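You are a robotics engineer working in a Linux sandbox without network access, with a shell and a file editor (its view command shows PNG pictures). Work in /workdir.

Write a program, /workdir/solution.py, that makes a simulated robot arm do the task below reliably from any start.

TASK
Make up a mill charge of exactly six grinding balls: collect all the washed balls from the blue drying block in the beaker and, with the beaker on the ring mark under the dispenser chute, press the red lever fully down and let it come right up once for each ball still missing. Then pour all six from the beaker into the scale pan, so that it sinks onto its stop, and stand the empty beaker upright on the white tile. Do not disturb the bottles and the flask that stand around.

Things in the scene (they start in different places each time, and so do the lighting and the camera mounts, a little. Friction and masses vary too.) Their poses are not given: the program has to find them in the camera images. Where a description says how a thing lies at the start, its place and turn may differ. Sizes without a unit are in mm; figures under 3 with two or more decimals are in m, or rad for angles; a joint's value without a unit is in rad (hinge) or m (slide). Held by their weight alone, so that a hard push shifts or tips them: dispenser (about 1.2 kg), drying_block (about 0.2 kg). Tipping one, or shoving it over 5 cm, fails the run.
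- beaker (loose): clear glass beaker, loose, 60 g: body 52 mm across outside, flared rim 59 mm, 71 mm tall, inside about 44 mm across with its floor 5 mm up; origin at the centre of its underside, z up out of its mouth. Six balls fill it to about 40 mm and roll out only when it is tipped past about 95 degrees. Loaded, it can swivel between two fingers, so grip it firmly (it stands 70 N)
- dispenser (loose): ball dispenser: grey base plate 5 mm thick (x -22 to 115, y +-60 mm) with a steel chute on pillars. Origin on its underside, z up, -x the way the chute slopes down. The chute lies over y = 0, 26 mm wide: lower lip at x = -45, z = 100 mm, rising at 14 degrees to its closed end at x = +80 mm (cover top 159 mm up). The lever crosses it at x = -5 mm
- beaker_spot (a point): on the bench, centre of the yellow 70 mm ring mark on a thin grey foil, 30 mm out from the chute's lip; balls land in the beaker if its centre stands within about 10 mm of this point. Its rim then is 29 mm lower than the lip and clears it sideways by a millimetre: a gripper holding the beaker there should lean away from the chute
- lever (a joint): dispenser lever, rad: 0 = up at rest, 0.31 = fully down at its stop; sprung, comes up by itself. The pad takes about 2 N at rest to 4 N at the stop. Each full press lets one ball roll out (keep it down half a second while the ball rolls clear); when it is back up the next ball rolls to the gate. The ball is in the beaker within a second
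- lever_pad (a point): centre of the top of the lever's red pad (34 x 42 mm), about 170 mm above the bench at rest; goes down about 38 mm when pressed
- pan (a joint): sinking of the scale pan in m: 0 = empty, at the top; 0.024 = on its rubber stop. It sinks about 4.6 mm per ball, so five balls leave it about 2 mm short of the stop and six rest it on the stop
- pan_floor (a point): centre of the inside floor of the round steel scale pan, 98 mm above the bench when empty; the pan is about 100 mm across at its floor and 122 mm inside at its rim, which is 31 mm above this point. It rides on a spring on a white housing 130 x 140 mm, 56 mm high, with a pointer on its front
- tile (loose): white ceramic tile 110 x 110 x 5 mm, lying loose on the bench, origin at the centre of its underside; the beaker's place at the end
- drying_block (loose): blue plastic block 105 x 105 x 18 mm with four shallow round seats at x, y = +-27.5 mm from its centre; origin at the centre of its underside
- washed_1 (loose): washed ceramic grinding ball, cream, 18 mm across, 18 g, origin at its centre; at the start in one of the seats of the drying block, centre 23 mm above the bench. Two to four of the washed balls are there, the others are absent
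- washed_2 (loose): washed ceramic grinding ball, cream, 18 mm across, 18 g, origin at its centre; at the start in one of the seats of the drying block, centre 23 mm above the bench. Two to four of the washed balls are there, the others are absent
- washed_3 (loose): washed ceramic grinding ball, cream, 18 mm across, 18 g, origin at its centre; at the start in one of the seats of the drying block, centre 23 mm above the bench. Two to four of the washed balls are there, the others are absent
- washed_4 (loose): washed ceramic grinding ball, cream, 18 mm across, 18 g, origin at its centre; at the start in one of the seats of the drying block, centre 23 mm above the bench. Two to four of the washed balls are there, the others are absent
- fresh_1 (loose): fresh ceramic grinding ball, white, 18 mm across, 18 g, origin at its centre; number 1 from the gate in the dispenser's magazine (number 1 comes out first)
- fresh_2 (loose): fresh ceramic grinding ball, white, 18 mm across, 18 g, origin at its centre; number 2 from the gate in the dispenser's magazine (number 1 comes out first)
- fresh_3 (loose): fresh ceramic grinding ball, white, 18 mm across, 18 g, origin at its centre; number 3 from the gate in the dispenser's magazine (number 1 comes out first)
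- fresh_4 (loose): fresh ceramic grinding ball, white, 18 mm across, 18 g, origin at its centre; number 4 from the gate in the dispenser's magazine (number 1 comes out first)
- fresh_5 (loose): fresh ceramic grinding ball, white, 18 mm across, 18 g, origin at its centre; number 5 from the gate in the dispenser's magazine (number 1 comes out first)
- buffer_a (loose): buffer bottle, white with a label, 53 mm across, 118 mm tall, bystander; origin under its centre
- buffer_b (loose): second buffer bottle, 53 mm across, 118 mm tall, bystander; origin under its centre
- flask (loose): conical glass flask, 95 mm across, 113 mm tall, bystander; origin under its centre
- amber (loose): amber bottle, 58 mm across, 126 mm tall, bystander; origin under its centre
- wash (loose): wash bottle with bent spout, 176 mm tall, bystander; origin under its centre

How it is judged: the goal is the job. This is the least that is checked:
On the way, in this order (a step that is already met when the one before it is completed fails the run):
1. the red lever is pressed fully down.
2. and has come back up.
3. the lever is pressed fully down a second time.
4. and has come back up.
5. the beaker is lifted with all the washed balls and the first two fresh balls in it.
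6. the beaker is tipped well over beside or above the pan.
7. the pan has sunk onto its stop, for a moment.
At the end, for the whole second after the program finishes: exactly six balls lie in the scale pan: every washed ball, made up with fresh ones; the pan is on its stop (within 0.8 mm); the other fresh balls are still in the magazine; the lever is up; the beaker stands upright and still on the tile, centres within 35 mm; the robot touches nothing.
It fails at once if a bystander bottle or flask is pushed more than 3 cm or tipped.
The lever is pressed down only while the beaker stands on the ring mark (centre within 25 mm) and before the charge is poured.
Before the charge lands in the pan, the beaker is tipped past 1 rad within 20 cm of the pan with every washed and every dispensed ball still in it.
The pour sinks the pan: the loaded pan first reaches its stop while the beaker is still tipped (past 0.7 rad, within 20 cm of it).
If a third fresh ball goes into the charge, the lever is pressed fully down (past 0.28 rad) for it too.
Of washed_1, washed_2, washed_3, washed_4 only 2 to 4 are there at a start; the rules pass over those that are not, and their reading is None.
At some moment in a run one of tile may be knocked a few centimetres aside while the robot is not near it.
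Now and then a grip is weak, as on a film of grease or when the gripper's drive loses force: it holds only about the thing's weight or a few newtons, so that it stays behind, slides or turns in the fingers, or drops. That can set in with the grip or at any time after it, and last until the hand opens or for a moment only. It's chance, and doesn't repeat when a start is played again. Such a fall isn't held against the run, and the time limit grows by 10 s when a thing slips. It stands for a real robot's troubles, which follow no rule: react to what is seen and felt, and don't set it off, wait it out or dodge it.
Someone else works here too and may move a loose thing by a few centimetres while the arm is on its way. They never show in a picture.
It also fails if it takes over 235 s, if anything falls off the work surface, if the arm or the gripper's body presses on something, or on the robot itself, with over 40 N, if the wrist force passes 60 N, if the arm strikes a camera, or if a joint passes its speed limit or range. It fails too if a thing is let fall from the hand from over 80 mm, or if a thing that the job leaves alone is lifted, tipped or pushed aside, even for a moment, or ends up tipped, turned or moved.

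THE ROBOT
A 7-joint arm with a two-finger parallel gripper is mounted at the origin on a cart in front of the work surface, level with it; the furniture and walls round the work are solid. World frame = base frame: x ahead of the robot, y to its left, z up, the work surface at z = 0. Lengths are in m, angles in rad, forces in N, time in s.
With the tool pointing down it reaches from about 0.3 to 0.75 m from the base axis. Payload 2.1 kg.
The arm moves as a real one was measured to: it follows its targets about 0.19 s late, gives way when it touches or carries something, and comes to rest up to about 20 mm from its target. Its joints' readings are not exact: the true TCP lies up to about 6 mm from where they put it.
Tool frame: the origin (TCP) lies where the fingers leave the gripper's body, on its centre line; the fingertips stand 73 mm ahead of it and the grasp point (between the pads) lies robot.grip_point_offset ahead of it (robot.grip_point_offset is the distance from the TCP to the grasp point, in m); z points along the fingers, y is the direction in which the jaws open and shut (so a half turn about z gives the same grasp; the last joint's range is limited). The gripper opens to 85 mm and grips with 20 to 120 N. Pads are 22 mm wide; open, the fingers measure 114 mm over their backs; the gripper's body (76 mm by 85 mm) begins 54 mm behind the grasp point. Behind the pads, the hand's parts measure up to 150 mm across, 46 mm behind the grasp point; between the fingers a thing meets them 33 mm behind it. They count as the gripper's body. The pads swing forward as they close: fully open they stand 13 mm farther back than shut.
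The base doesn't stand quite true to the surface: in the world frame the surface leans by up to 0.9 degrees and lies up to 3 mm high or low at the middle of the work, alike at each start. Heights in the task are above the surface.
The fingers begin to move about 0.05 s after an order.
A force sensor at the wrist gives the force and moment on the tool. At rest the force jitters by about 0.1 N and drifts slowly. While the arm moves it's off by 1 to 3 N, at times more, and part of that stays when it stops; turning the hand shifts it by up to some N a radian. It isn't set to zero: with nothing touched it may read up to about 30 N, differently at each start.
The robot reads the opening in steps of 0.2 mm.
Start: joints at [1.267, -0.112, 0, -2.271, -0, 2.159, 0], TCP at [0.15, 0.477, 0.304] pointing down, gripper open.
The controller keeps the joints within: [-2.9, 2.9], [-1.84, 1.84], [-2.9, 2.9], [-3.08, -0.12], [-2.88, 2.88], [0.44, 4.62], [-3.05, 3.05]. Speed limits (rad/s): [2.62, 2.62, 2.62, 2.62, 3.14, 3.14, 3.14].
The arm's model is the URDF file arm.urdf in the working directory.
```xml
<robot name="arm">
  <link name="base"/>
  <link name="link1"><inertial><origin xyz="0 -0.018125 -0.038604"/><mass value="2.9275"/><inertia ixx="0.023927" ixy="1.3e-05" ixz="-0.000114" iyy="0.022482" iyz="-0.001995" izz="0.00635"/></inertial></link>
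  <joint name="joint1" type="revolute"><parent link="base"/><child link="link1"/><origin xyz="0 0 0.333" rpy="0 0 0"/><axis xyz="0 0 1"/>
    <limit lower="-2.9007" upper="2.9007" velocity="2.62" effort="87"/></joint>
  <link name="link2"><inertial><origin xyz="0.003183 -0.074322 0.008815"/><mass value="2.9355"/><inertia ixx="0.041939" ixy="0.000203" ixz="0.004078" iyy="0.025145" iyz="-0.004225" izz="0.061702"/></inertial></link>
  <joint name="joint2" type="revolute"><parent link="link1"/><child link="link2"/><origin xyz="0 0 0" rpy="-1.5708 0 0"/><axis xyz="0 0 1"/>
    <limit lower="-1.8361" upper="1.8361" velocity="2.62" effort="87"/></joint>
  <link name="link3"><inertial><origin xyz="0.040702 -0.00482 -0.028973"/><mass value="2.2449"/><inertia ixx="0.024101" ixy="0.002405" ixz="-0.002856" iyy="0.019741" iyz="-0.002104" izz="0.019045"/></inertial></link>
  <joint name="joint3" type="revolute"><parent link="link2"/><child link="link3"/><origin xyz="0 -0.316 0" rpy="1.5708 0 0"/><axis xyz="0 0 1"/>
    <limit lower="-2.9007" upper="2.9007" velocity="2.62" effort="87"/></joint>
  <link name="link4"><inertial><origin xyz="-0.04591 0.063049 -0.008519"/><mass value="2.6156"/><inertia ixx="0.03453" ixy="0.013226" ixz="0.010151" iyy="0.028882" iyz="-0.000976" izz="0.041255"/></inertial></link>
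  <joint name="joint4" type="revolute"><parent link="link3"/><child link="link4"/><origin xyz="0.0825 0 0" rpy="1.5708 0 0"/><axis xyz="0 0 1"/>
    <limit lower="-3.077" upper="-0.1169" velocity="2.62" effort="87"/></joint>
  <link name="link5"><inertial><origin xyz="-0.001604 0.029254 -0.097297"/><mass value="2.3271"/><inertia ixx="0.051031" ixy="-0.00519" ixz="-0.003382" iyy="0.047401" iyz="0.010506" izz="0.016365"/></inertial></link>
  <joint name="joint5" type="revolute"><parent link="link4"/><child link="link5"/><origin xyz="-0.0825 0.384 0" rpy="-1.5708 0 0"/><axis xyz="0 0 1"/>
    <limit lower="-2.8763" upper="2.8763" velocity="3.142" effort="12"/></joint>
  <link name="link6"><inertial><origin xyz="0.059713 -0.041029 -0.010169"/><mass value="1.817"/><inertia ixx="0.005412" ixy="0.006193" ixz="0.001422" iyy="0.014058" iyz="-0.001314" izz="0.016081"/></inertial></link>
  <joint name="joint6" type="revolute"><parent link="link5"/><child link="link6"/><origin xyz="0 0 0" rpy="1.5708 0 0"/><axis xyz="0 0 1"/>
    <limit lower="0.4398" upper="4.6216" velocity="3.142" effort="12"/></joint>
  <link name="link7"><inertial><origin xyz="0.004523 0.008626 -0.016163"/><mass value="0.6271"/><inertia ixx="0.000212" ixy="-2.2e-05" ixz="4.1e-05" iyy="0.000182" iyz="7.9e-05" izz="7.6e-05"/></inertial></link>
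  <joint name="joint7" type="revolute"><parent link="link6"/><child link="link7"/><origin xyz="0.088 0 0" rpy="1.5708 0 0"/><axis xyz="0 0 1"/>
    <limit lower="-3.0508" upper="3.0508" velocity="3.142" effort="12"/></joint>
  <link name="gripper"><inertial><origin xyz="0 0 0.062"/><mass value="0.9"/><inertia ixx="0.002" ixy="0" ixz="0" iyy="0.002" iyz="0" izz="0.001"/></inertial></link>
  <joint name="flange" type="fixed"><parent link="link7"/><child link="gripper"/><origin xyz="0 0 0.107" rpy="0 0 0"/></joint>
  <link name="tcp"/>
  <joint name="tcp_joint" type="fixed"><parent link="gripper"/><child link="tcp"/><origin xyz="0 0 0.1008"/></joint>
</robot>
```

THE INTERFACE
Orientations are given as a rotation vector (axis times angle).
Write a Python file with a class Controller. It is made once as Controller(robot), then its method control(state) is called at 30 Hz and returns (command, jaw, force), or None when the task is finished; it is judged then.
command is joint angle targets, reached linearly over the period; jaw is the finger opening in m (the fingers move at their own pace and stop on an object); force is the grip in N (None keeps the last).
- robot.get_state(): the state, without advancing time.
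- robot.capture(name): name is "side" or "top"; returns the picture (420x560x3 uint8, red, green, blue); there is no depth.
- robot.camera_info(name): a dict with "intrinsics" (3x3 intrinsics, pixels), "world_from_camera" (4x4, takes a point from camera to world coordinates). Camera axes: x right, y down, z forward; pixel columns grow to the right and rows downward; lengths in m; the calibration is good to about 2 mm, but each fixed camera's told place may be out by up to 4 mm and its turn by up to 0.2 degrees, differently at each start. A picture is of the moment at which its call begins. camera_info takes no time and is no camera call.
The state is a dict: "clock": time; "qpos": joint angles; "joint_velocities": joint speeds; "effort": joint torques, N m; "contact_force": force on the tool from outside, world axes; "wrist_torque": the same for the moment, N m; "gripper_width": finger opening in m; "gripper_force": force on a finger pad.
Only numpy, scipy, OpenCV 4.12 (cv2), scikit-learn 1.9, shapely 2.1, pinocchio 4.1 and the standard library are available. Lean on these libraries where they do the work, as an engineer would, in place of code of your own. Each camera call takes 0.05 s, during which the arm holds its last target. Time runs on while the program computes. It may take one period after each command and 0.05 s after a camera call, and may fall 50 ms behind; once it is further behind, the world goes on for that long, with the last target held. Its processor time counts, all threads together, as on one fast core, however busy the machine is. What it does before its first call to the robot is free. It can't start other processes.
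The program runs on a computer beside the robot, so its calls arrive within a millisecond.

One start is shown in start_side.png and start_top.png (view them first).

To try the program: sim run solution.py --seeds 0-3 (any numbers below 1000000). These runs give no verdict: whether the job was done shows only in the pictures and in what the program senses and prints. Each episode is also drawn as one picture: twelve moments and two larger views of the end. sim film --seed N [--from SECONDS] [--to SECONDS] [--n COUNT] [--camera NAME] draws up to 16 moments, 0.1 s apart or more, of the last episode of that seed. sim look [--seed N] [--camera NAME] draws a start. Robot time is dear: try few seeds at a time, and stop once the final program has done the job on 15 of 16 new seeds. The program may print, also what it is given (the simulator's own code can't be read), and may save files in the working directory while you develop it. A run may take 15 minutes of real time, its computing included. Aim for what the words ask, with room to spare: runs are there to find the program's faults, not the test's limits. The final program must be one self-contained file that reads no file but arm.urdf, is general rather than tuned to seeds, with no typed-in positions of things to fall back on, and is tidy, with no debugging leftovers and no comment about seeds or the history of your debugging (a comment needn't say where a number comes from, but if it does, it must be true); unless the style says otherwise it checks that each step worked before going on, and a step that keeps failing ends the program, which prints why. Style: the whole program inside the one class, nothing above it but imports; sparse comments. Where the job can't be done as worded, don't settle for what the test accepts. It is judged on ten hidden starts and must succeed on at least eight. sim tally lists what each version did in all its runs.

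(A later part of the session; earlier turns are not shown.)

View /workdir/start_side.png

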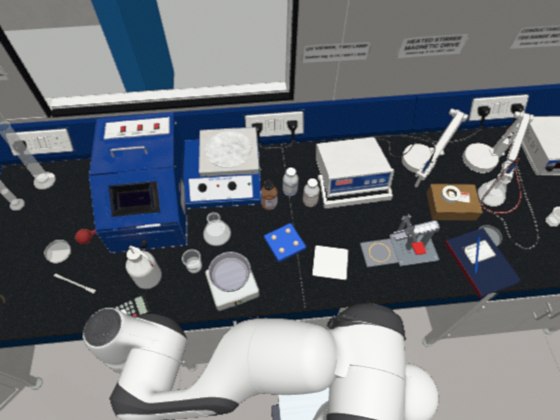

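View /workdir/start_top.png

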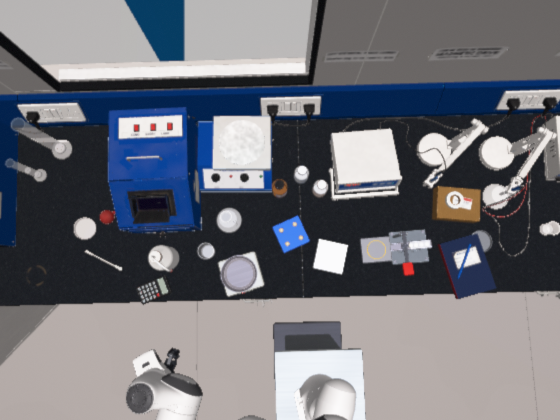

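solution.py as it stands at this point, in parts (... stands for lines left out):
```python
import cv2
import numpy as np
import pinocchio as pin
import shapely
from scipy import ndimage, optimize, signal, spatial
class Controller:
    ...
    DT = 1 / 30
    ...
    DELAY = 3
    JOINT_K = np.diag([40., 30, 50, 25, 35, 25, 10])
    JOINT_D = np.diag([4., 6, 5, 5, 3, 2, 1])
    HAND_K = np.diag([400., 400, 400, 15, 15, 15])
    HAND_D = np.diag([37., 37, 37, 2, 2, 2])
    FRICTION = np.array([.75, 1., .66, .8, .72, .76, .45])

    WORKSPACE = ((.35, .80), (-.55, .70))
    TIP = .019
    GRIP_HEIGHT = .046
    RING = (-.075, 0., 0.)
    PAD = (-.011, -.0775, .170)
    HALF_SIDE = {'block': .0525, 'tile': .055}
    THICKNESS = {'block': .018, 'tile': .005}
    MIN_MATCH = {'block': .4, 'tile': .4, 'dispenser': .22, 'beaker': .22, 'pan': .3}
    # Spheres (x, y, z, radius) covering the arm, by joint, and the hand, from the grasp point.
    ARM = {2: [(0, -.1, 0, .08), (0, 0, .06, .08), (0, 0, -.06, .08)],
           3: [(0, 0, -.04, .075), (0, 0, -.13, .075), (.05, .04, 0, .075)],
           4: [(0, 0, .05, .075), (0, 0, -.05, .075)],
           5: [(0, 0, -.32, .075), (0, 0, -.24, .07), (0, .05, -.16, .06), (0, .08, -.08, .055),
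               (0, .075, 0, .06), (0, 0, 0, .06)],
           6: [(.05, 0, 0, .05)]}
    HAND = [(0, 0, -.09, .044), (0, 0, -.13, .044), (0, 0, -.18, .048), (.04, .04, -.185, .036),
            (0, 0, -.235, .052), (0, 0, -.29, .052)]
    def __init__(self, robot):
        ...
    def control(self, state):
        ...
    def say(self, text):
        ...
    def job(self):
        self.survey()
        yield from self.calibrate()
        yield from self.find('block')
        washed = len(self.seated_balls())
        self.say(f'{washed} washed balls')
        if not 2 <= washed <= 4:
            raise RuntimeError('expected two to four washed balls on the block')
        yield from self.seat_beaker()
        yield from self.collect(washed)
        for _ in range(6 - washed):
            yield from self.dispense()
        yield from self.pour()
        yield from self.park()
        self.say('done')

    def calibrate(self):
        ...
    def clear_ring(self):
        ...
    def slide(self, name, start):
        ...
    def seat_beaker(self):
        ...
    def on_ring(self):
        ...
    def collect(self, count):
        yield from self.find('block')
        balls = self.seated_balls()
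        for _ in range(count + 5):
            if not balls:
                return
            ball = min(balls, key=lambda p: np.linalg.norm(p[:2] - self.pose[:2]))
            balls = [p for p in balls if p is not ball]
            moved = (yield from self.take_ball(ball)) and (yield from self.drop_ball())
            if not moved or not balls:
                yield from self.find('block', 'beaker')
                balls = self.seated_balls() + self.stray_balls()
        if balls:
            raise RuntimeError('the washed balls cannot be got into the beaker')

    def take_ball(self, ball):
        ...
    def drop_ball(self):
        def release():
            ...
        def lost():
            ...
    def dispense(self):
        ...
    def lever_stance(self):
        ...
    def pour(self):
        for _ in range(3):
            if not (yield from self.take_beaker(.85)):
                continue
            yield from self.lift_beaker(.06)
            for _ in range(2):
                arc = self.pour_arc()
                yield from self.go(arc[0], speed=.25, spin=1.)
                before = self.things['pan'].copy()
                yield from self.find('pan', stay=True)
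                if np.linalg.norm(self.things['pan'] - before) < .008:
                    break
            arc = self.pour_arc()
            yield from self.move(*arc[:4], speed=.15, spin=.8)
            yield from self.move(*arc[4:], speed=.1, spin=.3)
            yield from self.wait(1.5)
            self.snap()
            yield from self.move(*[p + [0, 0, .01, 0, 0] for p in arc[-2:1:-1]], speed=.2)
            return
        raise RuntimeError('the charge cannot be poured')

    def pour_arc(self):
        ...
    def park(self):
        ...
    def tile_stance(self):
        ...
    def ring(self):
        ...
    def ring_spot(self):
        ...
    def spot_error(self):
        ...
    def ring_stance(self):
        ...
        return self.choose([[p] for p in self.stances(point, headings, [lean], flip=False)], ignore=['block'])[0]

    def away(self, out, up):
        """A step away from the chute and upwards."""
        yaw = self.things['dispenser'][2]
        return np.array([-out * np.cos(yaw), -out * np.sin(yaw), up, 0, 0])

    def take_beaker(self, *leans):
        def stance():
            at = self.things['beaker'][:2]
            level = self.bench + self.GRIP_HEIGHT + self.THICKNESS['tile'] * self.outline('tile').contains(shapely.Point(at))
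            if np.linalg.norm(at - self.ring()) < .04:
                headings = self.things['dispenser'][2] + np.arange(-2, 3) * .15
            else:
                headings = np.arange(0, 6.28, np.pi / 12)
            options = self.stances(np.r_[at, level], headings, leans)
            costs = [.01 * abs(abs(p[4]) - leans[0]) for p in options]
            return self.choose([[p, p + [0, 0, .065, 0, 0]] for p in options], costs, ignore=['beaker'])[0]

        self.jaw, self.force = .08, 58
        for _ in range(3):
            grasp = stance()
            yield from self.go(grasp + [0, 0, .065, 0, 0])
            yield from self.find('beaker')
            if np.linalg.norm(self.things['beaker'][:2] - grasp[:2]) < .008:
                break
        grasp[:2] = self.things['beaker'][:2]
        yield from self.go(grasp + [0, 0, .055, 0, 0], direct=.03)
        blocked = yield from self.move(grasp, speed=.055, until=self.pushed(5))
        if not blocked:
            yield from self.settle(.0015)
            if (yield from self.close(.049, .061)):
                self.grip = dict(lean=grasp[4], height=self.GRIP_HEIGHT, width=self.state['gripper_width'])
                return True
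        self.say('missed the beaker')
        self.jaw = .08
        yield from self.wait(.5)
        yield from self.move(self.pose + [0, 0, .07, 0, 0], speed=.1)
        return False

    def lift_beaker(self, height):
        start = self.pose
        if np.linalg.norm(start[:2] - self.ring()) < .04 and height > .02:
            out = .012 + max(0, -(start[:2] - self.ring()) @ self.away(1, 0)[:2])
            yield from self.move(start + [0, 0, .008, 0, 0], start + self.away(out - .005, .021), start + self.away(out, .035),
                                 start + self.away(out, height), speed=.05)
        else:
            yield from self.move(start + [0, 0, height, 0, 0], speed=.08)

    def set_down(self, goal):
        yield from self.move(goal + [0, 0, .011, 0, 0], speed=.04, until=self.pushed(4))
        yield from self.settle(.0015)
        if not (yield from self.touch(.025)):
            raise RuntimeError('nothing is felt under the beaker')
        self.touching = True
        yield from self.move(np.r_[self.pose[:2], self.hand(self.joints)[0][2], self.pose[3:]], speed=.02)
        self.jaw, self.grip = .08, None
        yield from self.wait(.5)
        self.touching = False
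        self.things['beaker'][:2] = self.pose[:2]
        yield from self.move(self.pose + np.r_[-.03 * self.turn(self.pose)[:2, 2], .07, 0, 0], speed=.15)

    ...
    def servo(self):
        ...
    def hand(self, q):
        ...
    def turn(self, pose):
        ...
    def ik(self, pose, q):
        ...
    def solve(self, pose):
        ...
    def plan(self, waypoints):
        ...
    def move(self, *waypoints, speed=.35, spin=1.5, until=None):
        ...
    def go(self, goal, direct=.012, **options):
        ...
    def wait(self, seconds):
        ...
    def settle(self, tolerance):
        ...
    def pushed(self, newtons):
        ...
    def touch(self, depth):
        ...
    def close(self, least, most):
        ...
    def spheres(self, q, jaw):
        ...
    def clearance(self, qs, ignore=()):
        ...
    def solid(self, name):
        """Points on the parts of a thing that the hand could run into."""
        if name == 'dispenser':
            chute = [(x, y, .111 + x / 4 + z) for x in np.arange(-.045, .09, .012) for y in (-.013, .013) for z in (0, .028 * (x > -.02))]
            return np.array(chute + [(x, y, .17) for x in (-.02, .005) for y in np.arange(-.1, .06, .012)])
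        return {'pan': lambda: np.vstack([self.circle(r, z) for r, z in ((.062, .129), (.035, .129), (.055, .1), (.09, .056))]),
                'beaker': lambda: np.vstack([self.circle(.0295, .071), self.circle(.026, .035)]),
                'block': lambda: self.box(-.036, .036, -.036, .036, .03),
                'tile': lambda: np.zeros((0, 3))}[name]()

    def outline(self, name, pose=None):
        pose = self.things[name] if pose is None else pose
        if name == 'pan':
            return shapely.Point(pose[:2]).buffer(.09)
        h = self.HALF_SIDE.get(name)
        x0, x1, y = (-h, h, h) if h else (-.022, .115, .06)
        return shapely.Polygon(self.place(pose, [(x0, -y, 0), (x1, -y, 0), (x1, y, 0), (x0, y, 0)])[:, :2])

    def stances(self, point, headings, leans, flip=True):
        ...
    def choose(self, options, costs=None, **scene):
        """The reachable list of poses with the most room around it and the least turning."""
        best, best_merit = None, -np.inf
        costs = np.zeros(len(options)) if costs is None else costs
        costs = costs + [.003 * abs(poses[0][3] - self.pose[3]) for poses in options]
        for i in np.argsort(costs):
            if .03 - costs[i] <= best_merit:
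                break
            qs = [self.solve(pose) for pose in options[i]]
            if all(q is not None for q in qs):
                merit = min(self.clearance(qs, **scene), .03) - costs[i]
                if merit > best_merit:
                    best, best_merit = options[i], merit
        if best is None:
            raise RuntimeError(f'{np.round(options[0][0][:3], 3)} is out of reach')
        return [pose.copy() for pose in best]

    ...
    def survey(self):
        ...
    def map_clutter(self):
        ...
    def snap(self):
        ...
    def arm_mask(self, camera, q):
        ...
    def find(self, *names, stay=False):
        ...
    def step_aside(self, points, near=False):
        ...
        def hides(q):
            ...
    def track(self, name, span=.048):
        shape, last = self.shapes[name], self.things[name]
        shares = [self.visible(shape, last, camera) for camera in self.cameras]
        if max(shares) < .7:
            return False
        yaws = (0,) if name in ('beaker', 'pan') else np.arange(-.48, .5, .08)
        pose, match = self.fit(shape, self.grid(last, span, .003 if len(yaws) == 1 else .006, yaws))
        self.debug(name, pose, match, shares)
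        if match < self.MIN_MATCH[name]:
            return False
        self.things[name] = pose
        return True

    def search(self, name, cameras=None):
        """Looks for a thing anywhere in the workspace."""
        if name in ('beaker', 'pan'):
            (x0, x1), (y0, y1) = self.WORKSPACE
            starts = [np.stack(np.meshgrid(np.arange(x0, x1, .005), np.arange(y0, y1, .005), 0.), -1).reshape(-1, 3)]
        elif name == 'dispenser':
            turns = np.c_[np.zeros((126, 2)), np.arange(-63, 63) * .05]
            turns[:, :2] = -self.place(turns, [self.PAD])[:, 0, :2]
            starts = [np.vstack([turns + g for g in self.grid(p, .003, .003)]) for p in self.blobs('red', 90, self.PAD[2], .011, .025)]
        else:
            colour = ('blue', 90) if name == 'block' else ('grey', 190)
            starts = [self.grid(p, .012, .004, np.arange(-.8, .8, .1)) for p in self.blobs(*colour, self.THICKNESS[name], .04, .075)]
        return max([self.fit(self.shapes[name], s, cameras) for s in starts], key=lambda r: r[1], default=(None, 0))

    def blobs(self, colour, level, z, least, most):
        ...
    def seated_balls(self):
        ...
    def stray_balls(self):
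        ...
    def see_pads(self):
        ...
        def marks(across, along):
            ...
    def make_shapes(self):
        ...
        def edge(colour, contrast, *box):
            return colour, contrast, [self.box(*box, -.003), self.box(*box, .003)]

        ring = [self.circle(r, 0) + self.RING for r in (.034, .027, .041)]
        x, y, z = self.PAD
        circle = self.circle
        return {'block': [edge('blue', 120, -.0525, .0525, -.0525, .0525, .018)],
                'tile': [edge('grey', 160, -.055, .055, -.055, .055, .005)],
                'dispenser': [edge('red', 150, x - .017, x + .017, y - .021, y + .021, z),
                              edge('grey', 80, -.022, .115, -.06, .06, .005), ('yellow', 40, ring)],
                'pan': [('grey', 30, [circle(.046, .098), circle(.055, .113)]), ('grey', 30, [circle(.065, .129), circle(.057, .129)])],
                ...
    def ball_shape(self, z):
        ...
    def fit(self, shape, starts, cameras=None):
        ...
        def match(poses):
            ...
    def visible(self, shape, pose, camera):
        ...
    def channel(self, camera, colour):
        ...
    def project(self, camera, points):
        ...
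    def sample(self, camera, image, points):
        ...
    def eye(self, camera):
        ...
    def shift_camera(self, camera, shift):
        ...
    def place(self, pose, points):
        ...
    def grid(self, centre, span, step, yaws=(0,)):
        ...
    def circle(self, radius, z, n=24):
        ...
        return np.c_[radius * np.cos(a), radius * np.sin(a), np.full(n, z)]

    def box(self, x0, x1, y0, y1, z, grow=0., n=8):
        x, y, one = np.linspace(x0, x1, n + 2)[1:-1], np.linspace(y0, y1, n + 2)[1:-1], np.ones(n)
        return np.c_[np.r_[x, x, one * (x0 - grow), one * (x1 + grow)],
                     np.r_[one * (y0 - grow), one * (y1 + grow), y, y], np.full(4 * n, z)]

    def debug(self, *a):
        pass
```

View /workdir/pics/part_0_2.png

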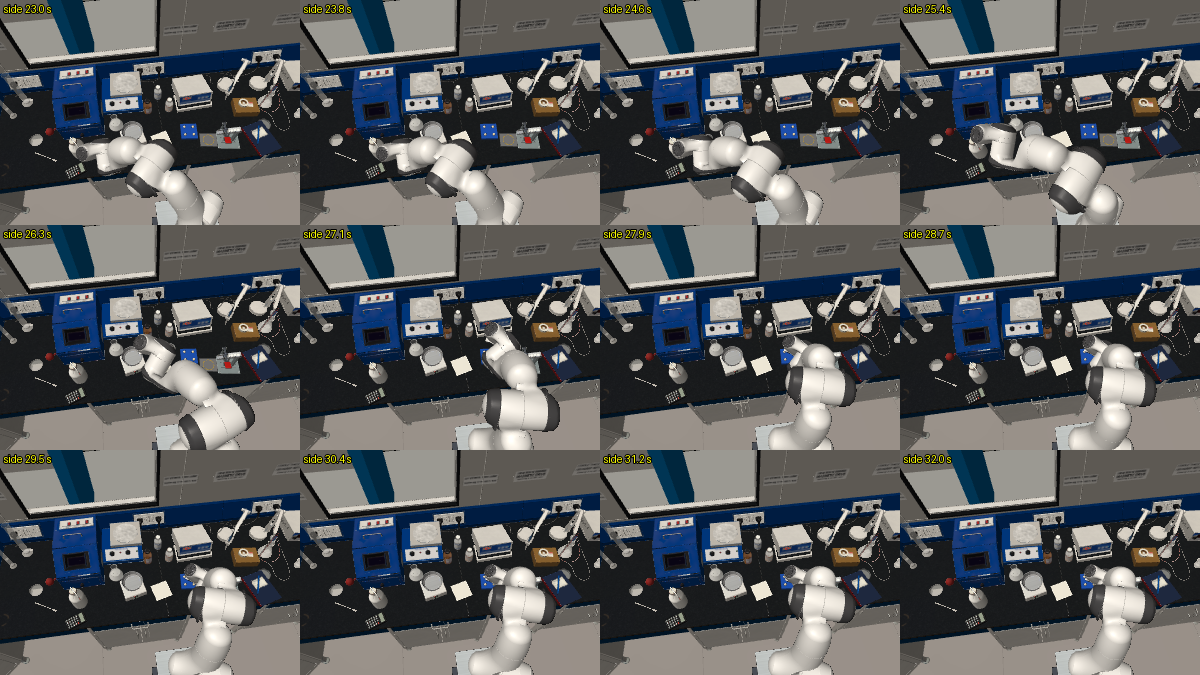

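```bash
cd /workdir; sed -i 's/costs = np.zeros(len(options)) if costs is None else costs/costs = np.zeros(len(options)) if costs is None else np.array(costs)/' solution.py; python mkdev.py; cat dev.py > e5.py; cat >> e5.py <<'E'
    def job(s):
        s.survey(); yield from s.calibrate(); s.jaw=.08; s.force=58
        H=2.2;u=-np.array([np.cos(H),np.sin(H)]);n=np.array([-u[1],u[0]])
        yield from s.go(np.r_[s.things['beaker'][:2]-.06*u,.11,H,-.85])
        for L,z,g in [(.85,.046,0),(.85,.038,-.005),(.85,.056,0),(.85,.046,-.008),(1.05,.04,-.004),(.55,.056,0),(.55,.066,0),(.55,.076,0),(.55,.046,-.006),(.36,.058,0),(.36,.07,0)]:
            yield from s.find('beaker'); b=s.things['beaker'][:2].copy(); p=np.r_[b+g*u,z,H,-L]
            yield from s.move(p+[0,0,.055,0,0],speed=.15)
            hit=yield from s.move(p,speed=.06,until=s.pushed(5)); yield from s.settle(.0015)
            yield from s.close(0,1); a=(round(s.state['gripper_width']*1e3,1),round(s.state['gripper_force'],1))
            yield from s.move(s.pose+[0,0,.012,0,0],speed=.06); yield from s.wait(.5); c=(round(s.state['gripper_width']*1e3,1),round(s.state['gripper_force'],1))
            yield from s.touch(.03); dz=s.hand(s.joints)[0][2]-z; s.jaw=.08; yield from s.wait(.4)
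            yield from s.move(s.pose+[0,0,.03,0,0],np.r_[b-.06*u,.11,H,-.85],speed=.2); yield from s.find('beaker'); d=s.things['beaker'][:2]-b
            print(L,z,g,hit,a,c,'dz %.1f fwd %.1f side %.1f'%(dz*1e3,d@u*1e3,d@n*1e3))
E
sim run e5.py --seeds 9
```

```text
seed 9: ran (84.33 s, 1.13 s of it while the program computed)
  peaks (forces smoothed over 0.04 s; joint_speed as a share of its limit): {'wrist_N': 8.21, 'joint_speed': 0.63}; upsets: ['beaker was moved 22 mm at 13.5 s', 'tile knocked at 38.5 s']
  printed:
      9.7 s  calibrated to 0.3 mm: [-1.4  2.7 -1.3 -2.1 24.3  5.9  0.   4.2  1.2]
    0.85 0.046 0 False (49.5, 60.7) (49.5, 60.7) dz -0.7 fwd 0.7 side 0.1
    0.85 0.038 -0.005 False (48.8, 61.0) (48.8, 64.1) dz 3.7 fwd 1.8 side -0.1
    0.85 0.056 0 False (50.5, 56.7) (50.5, 56.7) dz -0.7 fwd 0.7 side 0.1
    0.85 0.046 -0.008 False (48.8, 61.6) (48.8, 61.6) dz -0.7 fwd 1.4 side 0.2
    1.05 0.04 -0.004 False (49.1, 62.6) (49.1, 62.6) dz -1.2 fwd -0.1 side 0.7
    0.55 0.056 0 False (51.9, 60.4) (51.9, 60.4) dz -0.3 fwd -0.9 side 1.3
    0.55 0.066 0 False (52.6, 60.5) (52.6, 60.5) dz -0.3 fwd 1.4 side 0.2
    0.55 0.076 0 False (52.4, 60.5) (52.4, 60.5) dz -0.0 fwd 1.3 side 0.9
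    0.55 0.046 -0.006 False (49.3, 60.0) (49.3, 60.0) dz -0.3 fwd 0.3 side 0.4
    0.36 0.058 0 False (52.6, 60.5) (52.6, 60.5) dz 0.1 fwd 0.6 side 0.8
    0.36 0.07 0 False (52.6, 60.6) (52.6, 60.6) dz -0.0 fwd 2.3 side 1.4
    key 0.43529
seed 9 drawn, picture: /workdir/pics/film_57_9.png
1 run
```

```bash
cd /workdir; python - <<'E'
s=open('solution.py').read()
def R(a,b,n=1):
    global s
    assert s.count(a)>=1,a
    s=s.replace(a,b)
R("    GRIP_HEIGHT = .046\n","")
a=s.index("    def take_beaker");b=s.index("        blocked = yield from")
s=s[:a]+'''    def take_beaker(self, *leans):
        def height(lean):
            # Any deeper and the rim wedges between the finger links.
            return .072 - .027 * abs(lean)

        def stance():
            at = self.things['beaker'][:2]
            level = self.bench + self.THICKNESS['tile'] * self.outline('tile').contains(shapely.Point(at))
            if np.linalg.norm(at - self.ring()) < .04:
                headings = self.things['dispenser'][2] + np.arange(-2, 3) * .15
            else:
                headings = np.arange(0, 6.28, np.pi / 12)
            options = [p for lean in leans for p in self.stances(np.r_[at, level + height(lean)], headings, [lean])]
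            costs = [.02 * abs(abs(p[4]) - leans[0]) for p in options]
            return self.choose([[p, self.above(p)] for p in options], costs, ignore=['beaker'])

        self.jaw, self.force = .08, 58
        for _ in range(3):
            grasp, hover = stance()
            yield from self.go(hover)
            yield from self.find('beaker')
            if np.linalg.norm(self.things['beaker'][:2] - grasp[:2]) < .008:
                break
        grasp[:2] = self.things['beaker'][:2]
        yield from self.go(grasp + [0, 0, .042, 0, 0], direct=.05)
'''+s[b:]
R("height=self.GRIP_HEIGHT","height=height(grasp[4])")
R("yield from self.move(self.pose + np.r_[-.03 * self.turn(self.pose)[:2, 2], .07, 0, 0], speed=.15)","yield from self.move(self.pose + [0, 0, .03, 0, 0], self.above(self.pose), speed=.15)")
R("    def lift_beaker",'''    def above(self, grasp):
        """A pose over the beaker, drawn back so that the top camera sees past the hand."""
        return grasp + np.r_[-.028 * np.sign(grasp[4]) * np.array([np.cos(grasp[3]), np.sin(grasp[3])]), .055, 0, 0]

    def lift_beaker''')
R("if max(shares) < .7:","if max(shares) < (.5 if name == 'beaker' else .65):")
R("'dispenser': .22, 'beaker': .22","'dispenser': .25, 'beaker': .25")
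R("""        yaws = (0,) if name in ('beaker', 'pan') else np.arange(-.48, .5, .08)
""","""        yaws = (0,) if name == 'beaker' else np.arange(-.48, .5, .08)
""")
R("        self.debug(name, pose, match, shares)\n","");R("\n    def debug(self, *a):\n        pass\n","")
R("""            starts = [np.stack(np.meshgrid(np.arange(x0, x1, .005), np.arange(y0, y1, .005), 0.), -1).reshape(-1, 3)]
""","""            starts = [np.stack(np.meshgrid(np.arange(x0, x1, .005), np.arange(y0, y1, .005), 0.), -1).reshape(-1, 3)]
            if name == 'pan':
                centre, _ = self.fit(self.shapes[name][:2], starts[0])
                starts = [self.grid(centre, .006, .003, np.arange(-1.6, 1.6, .08))]
""")
R("[circle(.065, .129), circle(.057, .129)])],","[circle(.065, .129), circle(.057, .129)]),\n                        edge('grey', 120, -.065, .065, -.07, .07, .056)],")
R("((.062, .129), (.035, .129), (.055, .1), (.09, .056))]),","((.062, .129), (.035, .129), (.055, .1))]\n                                       + [self.box(-.065, .065, -.07, .07, .056, n=14)]),")
R("""        if name == 'pan':
            return shapely.Point(pose[:2]).buffer(.09)
        h = self.HALF_SIDE.get(name)
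""","""        h = .07 if name == 'pan' else self.HALF_SIDE.get(name)
""")
R("np.linalg.norm(self.things['pan'] - before)","np.linalg.norm((self.things['pan'] - before)[:2])")
R("""        yield from self.find('block')
        washed""","""        yield from self.find('block', 'tile')
        washed""")
open('solution.py','w').write(s)
E
python mkdev.py; sim run dev.py --seeds 2
```

```text
seed 2: ran (109.07 s, 2.01 s of it while the program computed)
  peaks (forces smoothed over 0.04 s; joint_speed as a share of its limit): {'wrist_N': 9.26, 'joint_speed': 0.63}; upsets: ['beaker was moved 19 mm at 14.0 s', 'tile knocked at 39.5 s']
  printed:
      9.9 s  calibrated to 0.3 mm: [-1.   2.3 -0.5 -1.8 25.3  4.7  0.   3.9  1.5]
     12.2 s  4 washed balls
     26.9 s  the beaker is 1 mm from the middle of the ring
     69.1 s  the beaker is 1 mm from the middle of the ring
     75.2 s  the lever went down 36 mm
     76.7 s  the beaker is 2 mm from the middle of the ring
     82.8 s  the lever went down 36 mm
    107.1 s  giving up: the beaker is not found
    key 0.45002
seed 2 drawn, picture: /workdir/pics/film_58_2.png
1 run
```

```bash
cd /workdir; python ins.py 0.45002 26 199 v t | cut -c1-130
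```

View /workdir/z1.png

View /workdir/pics/film_58_2.png

```text
26.0 seat_beaker/set_down/wait [ 0.4765 -0.2328  0.0546] [-1.42  0.55] w0.0801 b0.0000
26.1 seat_beaker/set_down/move [ 0.4765 -0.2328  0.0546] [-1.42  0.55] w0.0801 b0.0000
26.8 seat_beaker/find/wait [ 0.4719 -0.2028  0.1118] [-1.42  0.55] w0.0801 b0.0000
26.9 collect/find/wait [ 0.4704 -0.2023  0.1124] [-1.42  0.55] w0.0801 b0.0000
27.2 collect/find/step_aside [ 0.4689 -0.2045  0.1103] [-1.42  0.55] w0.0801 b0.0000
28.8 collect/take_ball/step_aside [ 0.4343 -0.1828  0.1397] [-1.42  0.  ] w0.0801 b0.0000
29.0 collect/take_ball/go [ 0.4342 -0.1832  0.1397] [-1.42  0.  ] w0.0697 b0.0000
30.2 collect/take_ball/settle [ 0.5191 -0.1418  0.0563] [-1.309  0.   ] w0.0379 b0.0000
31.0 collect/take_ball/move [ 0.517  -0.1419  0.0611] [-1.309  0.   ] w0.0379 b0.0000
31.5 collect/take_ball/touch [ 0.516  -0.1416  0.0461] [-1.309  0.   ] w0.0379 b0.0000
32.4 collect/take_ball/move [ 0.5163 -0.142   0.0366] [-1.309  0.   ] w0.0379 b0.0009
32.7 collect/take_ball/close [ 0.5164 -0.142   0.0376] [-1.309  0.   ] w0.0379 b0.0009
33.1 collect/take_ball/move [ 0.5164 -0.1425  0.0381] [-1.309  0.   ] w0.0154 b0.0009
33.6 collect/drop_ball/go [ 0.5165 -0.1425  0.08  ] [-1.309  0.   ] w0.0154 b0.0009
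35.0 collect/drop_ball/find [ 0.48   -0.2001  0.118 ] [-1.72  0.55] w0.0154 b0.0009
35.2 collect/drop_ball/go [ 0.4803 -0.2     0.1181] [-1.72  0.55] w0.0154 b0.0009
35.6 collect/drop_ball/move [ 0.4783 -0.2207  0.1104] [-1.72  0.55] w0.0154 b0.0009
36.1 collect/drop_ball/settle [ 0.4778 -0.2237  0.0962] [-1.72  0.55] w0.0154 b0.0009
36.2 collect/drop_ball/wait [ 0.4779 -0.2239  0.0951] [-1.72  0.55] w0.0154 b0.0009
36.6 collect/drop_ball/move [ 0.4778 -0.2239  0.0951] [-1.72  0.55] w0.0280 b0.0009
37.2 collect/take_ball/step_aside [ 0.4824 -0.2036  0.1406] [-1.72    0.5499] w0.0280 b0.0009
38.4 collect/take_ball/go [ 0.5101 -0.1838  0.1395] [-1.7201  0.    ] w0.0379 b0.0009
39.5 collect/take_ball/settle [ 0.5752 -0.1476  0.058 ] [-1.8326  0.    ] w0.0379 b0.0009
40.1 collect/take_ball/move [ 0.5746 -0.148   0.0623] [-1.8326  0.    ] w0.0379 b0.0009
40.7 collect/take_ball/touch [ 0.573  -0.1476  0.0473] [-1.8326  0.    ] w0.0379 b0.0009
41.6 collect/take_ball/move [ 0.5732 -0.1477  0.0365] [-1.8326  0.    ] w0.0379 b0.0008
41.9 collect/take_ball/close [ 0.5731 -0.1476  0.0375] [-1.8326  0.    ] w0.0379 b0.0008
42.3 collect/take_ball/move [ 0.5732 -0.1477  0.0381] [-1.8326  0.    ] w0.0154 b0.0008
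42.9 collect/drop_ball/go [ 0.573  -0.1477  0.0794] [-1.8326  0.    ] w0.0154 b0.0008
44.1 collect/drop_ball/find [ 0.4791 -0.2     0.119 ] [-1.72  0.55] w0.0161 b0.0008
44.3 collect/drop_ball/go [ 0.4792 -0.1998  0.1191] [-1.72  0.55] w0.0161 b0.0008
44.7 collect/drop_ball/move [ 0.4778 -0.2206  0.1111] [-1.72  0.55] w0.0161 b0.0008
45.2 collect/drop_ball/settle [ 0.4779 -0.2239  0.096 ] [-1.72  0.55] w0.0161 b0.0008
45.3 collect/drop_ball/wait [ 0.4779 -0.2241  0.095 ] [-1.72  0.55] w0.0161 b0.0008
45.7 collect/drop_ball/move [ 0.478  -0.2241  0.0951] [-1.72  0.55] w0.0280 b0.0008
46.3 collect/take_ball/step_aside [ 0.4823 -0.2036  0.1405] [-1.72    0.5499] w0.0280 b0.0008
47.5 collect/take_ball/go [ 0.4862 -0.1483  0.1403] [-1.7201  0.    ] w0.0379 b0.0008
48.6 collect/take_ball/settle [ 0.5267 -0.0881  0.0583] [-1.8326  0.    ] w0.0379 b0.0008
49.0 collect/take_ball/move [ 0.527  -0.0894  0.0625] [-1.8326  0.    ] w0.0379 b0.0008
49.6 collect/take_ball/touch [ 0.5258 -0.0892  0.0468] [-1.8326  0.    ] w0.0379 b0.0008
50.5 collect/take_ball/move [ 0.526  -0.0889  0.0367] [-1.8326  0.    ] w0.0379 b0.0010
50.8 collect/take_ball/close [ 0.5257 -0.0887  0.0379] [-1.8326  0.    ] w0.0379 b0.0010
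51.2 collect/take_ball/move [ 0.5258 -0.0886  0.0383] [-1.8326  0.    ] w0.0154 b0.0010
51.8 collect/drop_ball/go [ 0.5255 -0.0886  0.0799] [-1.8326  0.    ] w0.0154 b0.0010
53.0 collect/drop_ball/find [ 0.4807 -0.2003  0.1179] [-1.72  0.55] w0.0154 b0.0010
53.2 collect/drop_ball/go [ 0.4807 -0.2     0.1178] [-1.72  0.55] w0.0154 b0.0010
53.6 collect/drop_ball/move [ 0.4795 -0.2207  0.1113] [-1.72  0.55] w0.0154 b0.0010
54.1 collect/drop_ball/settle [ 0.4789 -0.2247  0.0964] [-1.72  0.55] w0.0154 b0.0010
54.2 collect/drop_ball/wait [ 0.4789 -0.2249  0.0953] [-1.72  0.55] w0.0154 b0.0010
54.6 collect/drop_ball/move [ 0.4789 -0.2249  0.0953] [-1.72  0.55] w0.0280 b0.0010
55.2 collect/take_ball/step_aside [ 0.4834 -0.2046  0.1407] [-1.72    0.5499] w0.0280 b0.0010
56.4 collect/take_ball/go [ 0.5274 -0.1809  0.1387] [-1.72  0.  ] w0.0379 b0.0010
57.6 collect/take_ball/settle [ 0.5832 -0.0952  0.0587] [-1.8326  0.    ] w0.0379 b0.0010
58.1 collect/take_ball/move [ 0.5839 -0.0958  0.0631] [-1.8326  0.    ] w0.0379 b0.0010
58.6 collect/take_ball/touch [ 0.5824 -0.0953  0.0474] [-1.8326  0.    ] w0.0379 b0.0010
59.6 collect/take_ball/move [ 0.5826 -0.0949  0.0367] [-1.8326  0.    ] w0.0379 b0.0010
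59.9 collect/take_ball/close [ 0.5824 -0.0948  0.0376] [-1.8326  0.    ] w0.0379 b0.0010
60.3 collect/take_ball/move [ 0.5825 -0.0948  0.0383] [-1.8326  0.    ] w0.0154 b0.0010
60.8 collect/drop_ball/go [ 0.5822 -0.0947  0.0797] [-1.8326  0.    ] w0.0154 b0.0010
62.1 collect/drop_ball/find [ 0.4804 -0.2008  0.1191] [-1.72  0.55] w0.0154 b0.0010
62.2 collect/drop_ball/go [ 0.4806 -0.2004  0.1192] [-1.72  0.55] w0.0154 b0.0010
62.7 collect/drop_ball/move [ 0.4791 -0.2208  0.1114] [-1.72  0.55] w0.0154 b0.0010
63.1 collect/drop_ball/settle [ 0.4789 -0.2247  0.0962] [-1.72  0.55] w0.0154 b0.0010
63.3 collect/drop_ball/wait [ 0.479  -0.2249  0.0952] [-1.72  0.55] w0.0154 b0.0010
63.7 collect/drop_ball/move [ 0.4791 -0.2249  0.0953] [-1.72  0.55] w0.0280 b0.0010
64.2 collect/find/wait [ 0.4833 -0.2046  0.1406] [-1.72  0.55] w0.0280 b0.0010
64.3 collect/find/step_aside [ 0.4813 -0.2043  0.1403] [-1.72    0.5499] w0.0280 b0.0010
65.7 dispense/go/move [ 0.366 -0.196  0.142] [-1.72  0.  ] w0.0280 b0.0010
67.7 dispense/find/wait [ 0.3906 -0.2847  0.2139] [-3.2908  0.    ] w0.0000 b0.0010
67.8 dispense/find/step_aside [ 0.3906 -0.2847  0.2139] [-3.2908  0.    ] w0.0000 b0.0010
69.1 dispense/go/move [ 0.3588 -0.4365  0.2378] [-3.2908  0.    ] w0.0000 b0.0010
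70.4 dispense/settle/wait [ 0.3875 -0.283   0.2007] [-3.2968  0.    ] w0.0000 b0.0010
70.5 dispense/settle [ 0.3871 -0.2839  0.2007] [-3.2968  0.    ] w0.0000 b0.0010
70.8 dispense/move [ 0.3882 -0.2842  0.2023] [-3.2968  0.    ] w0.0000 b0.0010
73.0 dispense/wait [ 0.3929 -0.2866  0.154 ] [-3.2968  0.    ] w-0.0000 b0.0010
73.8 dispense/move [ 0.3929 -0.2866  0.154 ] [-3.2968  0.    ] w-0.0000 b0.0010
74.8 dispense/wait [ 0.3896 -0.2812  0.2098] [-3.2968  0.    ] w0.0000 b0.0010
75.2 dispense/find/wait [ 0.389  -0.2818  0.2119] [-3.2968  0.    ] w0.0000 b0.0010
75.4 dispense/find/step_aside [ 0.3891 -0.2821  0.2125] [-3.2968  0.    ] w0.0000 b0.0010
76.7 dispense/go/move [ 0.3591 -0.4366  0.2376] [-3.2968  0.    ] w0.0000 b0.0010
78.0 dispense/settle/wait [ 0.3897 -0.2807  0.2007] [-3.3208  0.    ] w0.0000 b0.0010
78.1 dispense/settle [ 0.3892 -0.2817  0.2006] [-3.3208  0.    ] w0.0000 b0.0010
78.3 dispense/move [ 0.3902 -0.282   0.2021] [-3.3208  0.    ] w0.0000 b0.0010
80.5 dispense/wait [ 0.3949 -0.2842  0.1539] [-3.3208  0.    ] w-0.0000 b0.0010
81.2 dispense/move [ 0.3949 -0.2842  0.1539] [-3.3208  0.    ] w-0.0000 b0.0010
82.2 dispense/wait [ 0.3917 -0.2792  0.2099] [-3.3208  0.    ] w0.0000 b0.0010
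82.8 pour/take_beaker/go [ 0.3912 -0.2797  0.212 ] [-3.3207  0.0001] w0.0000 b0.0010
84.5 pour/take_beaker/find [ 0.4915 -0.2079  0.1018] [-2.05  0.85] w0.0801 b0.0010
84.6 pour/take_beaker/go [ 0.4922 -0.2075  0.1024] [-2.05  0.85] w0.0801 b0.0010
85.2 pour/take_beaker/move [ 0.4782 -0.2311  0.0923] [-2.05  0.85] w0.0801 b0.0010
86.1 pour/take_beaker/settle [ 0.4782 -0.2289  0.0504] [-2.05  0.85] w0.0801 b0.0010
86.2 pour/take_beaker/close [ 0.4783 -0.229   0.0492] [-2.05  0.85] w0.0801 b0.0010
86.7 pour/lift_beaker/move [ 0.4784 -0.2292  0.0495] [-2.05  0.85] w0.0500 b0.0010
88.1 pour/go/move [ 0.4798 -0.2182  0.1102] [-2.05  0.85] w0.0500 b0.0010
91.1 pour/find/wait [0.5439 0.2965 0.1954] [-1.65  0.45] w0.0500 b0.0010
91.2 pour/move [0.5444 0.2953 0.1952] [-1.65    0.4494] w0.0500 b0.0010
96.2 pour/wait [0.5427 0.2649 0.1726] [-1.65 -1.2 ] w0.0500 b0.0010
97.7 pour/move [0.5426 0.2648 0.1723] [-1.65   -1.1993] w0.0500 b0.0010
98.9 park/find/wait [0.5421 0.2918 0.2024] [-1.65 -0.25] w0.0500 b0.0010
99.0 park/go/move [0.5422 0.2918 0.2009] [-1.65 -0.25] w0.0500 b0.0010
101.2 park/find/wait [0.5507 0.0418 0.098 ] [-0.7854  0.85  ] w0.0500 b0.0010
101.3 park/set_down/move [0.5512 0.042  0.0987] [-0.7854  0.85  ] w0.0500 b0.0010
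102.5 park/set_down/settle [0.5491 0.0399 0.0661] [-0.7854  0.85  ] w0.0500 b0.0010
102.6 park/set_down/touch [0.5492 0.04   0.0654] [-0.7854  0.85  ] w0.0500 b0.0010
103.7 park/set_down/move [0.5503 0.0397 0.055 ] [-0.7854  0.85  ] w0.0500 b0.0010
104.0 park/set_down/wait [0.55   0.0396 0.0554] [-0.7854  0.85  ] w0.0500 b0.0010
104.5 park/set_down/move [0.5499 0.0396 0.0554] [-0.7854  0.85  ] w0.0801 b0.0010
105.1 park/find/wait [0.5287 0.0611 0.1129] [-0.7854  0.85  ] w0.0801 b0.0010
105.2 park/find/step_aside [0.527  0.0608 0.1135] [-0.7854  0.85  ] w0.0801 b0.0010
107.1  [0.4089 0.1196 0.1404] [-0.7854  0.    ] w0.0801 b0.0010
26.9 beaker True (array([ 0.4756, -0.232 ,  0.    ]), 0.32, array([-0.,  1.,  0.])) [0.58 0.  ]
26.9 dispenser True (array([ 0.4649, -0.3066, -1.72  ]), 0.57, array([0., 0., 0.])) [0.85 0.  ]
27.2 block False None [0.62 0.22]
28.8 block True (array([ 0.5466, -0.118 , -0.112 ]), 0.65, array([-1., -0.,  6.])) [1.   0.44]
35.2 beaker True (array([ 0.4766, -0.232 ,  0.    ]), 0.3, array([1., 0., 0.])) [0.5 0. ]
44.3 beaker True (array([ 0.4766, -0.232 ,  0.    ]), 0.3, array([0., 0., 0.])) [0.54 0.  ]
53.2 beaker True (array([ 0.4776, -0.233 ,  0.    ]), 0.34, array([ 1., -1.,  0.])) [0.56 0.  ]
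62.2 beaker True (array([ 0.4776, -0.233 ,  0.    ]), 0.34, array([0., 0., 0.])) [0.54 0.  ]
64.3 block False None [0.34 0.  ]
64.3 beaker False None [0.43 0.  ]
65.7 block True (array([ 0.5531, -0.119 , -0.106 ]), 0.65, array([ 7., -1.,  6.])) [1.   0.59]
65.7 beaker True (array([ 0.4776, -0.2335,  0.    ]), 0.5, array([ 0., -0.,  0.])) [1. 0.]
67.8 dispenser False None [0.5  0.17]
67.8 beaker True (array([ 0.4776, -0.233 ,  0.    ]), 0.51, array([0., 1., 0.])) [1.   0.42]
69.1 dispenser True (array([ 0.4649, -0.3066, -1.726 ]), 0.56, array([ 0.,  0., -6.])) [1.  0.6]
75.4 dispenser False None [0.5  0.17]
75.4 beaker True (array([ 0.4781, -0.231 ,  0.    ]), 0.49, array([1., 2., 0.])) [1.   0.36]
76.7 dispenser True (array([ 0.4664, -0.3061, -1.75  ]), 0.56, array([  2.,   1., -24.])) [1.   0.61]
84.6 beaker True (array([0.5491, 0.04  , 0.    ]), 0.41, array([ 71., 271.,   0.])) [0.86 0.  ]
91.2 pan True (array([0.5406, 0.2395, 0.24  ]), 0.76, array([ 2.,  0., 24.])) [0.91 0.  ]
99.0 tile True (array([0.5491, 0.04  , 0.248 ]), 0.73, array([ 39., -26.,   6.])) [1. 0.]
101.3 tile False None [0.5 0. ]
105.2 tile False None [0.59 0.  ]
105.2 beaker False (array([0.5951, 0.0125, 0.    ]), 0.15, array([ 46., -27.,   0.])) [1. 0.]
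107.1 tile True (array([0.5491, 0.04  , 0.248 ]), 0.73, array([ 0., -0.,  0.])) [1. 0.]
107.1 beaker False (array([0.5096, 0.063 , 0.    ]), 0.17, array([-40.,  23.,   0.])) [1. 0.]
```

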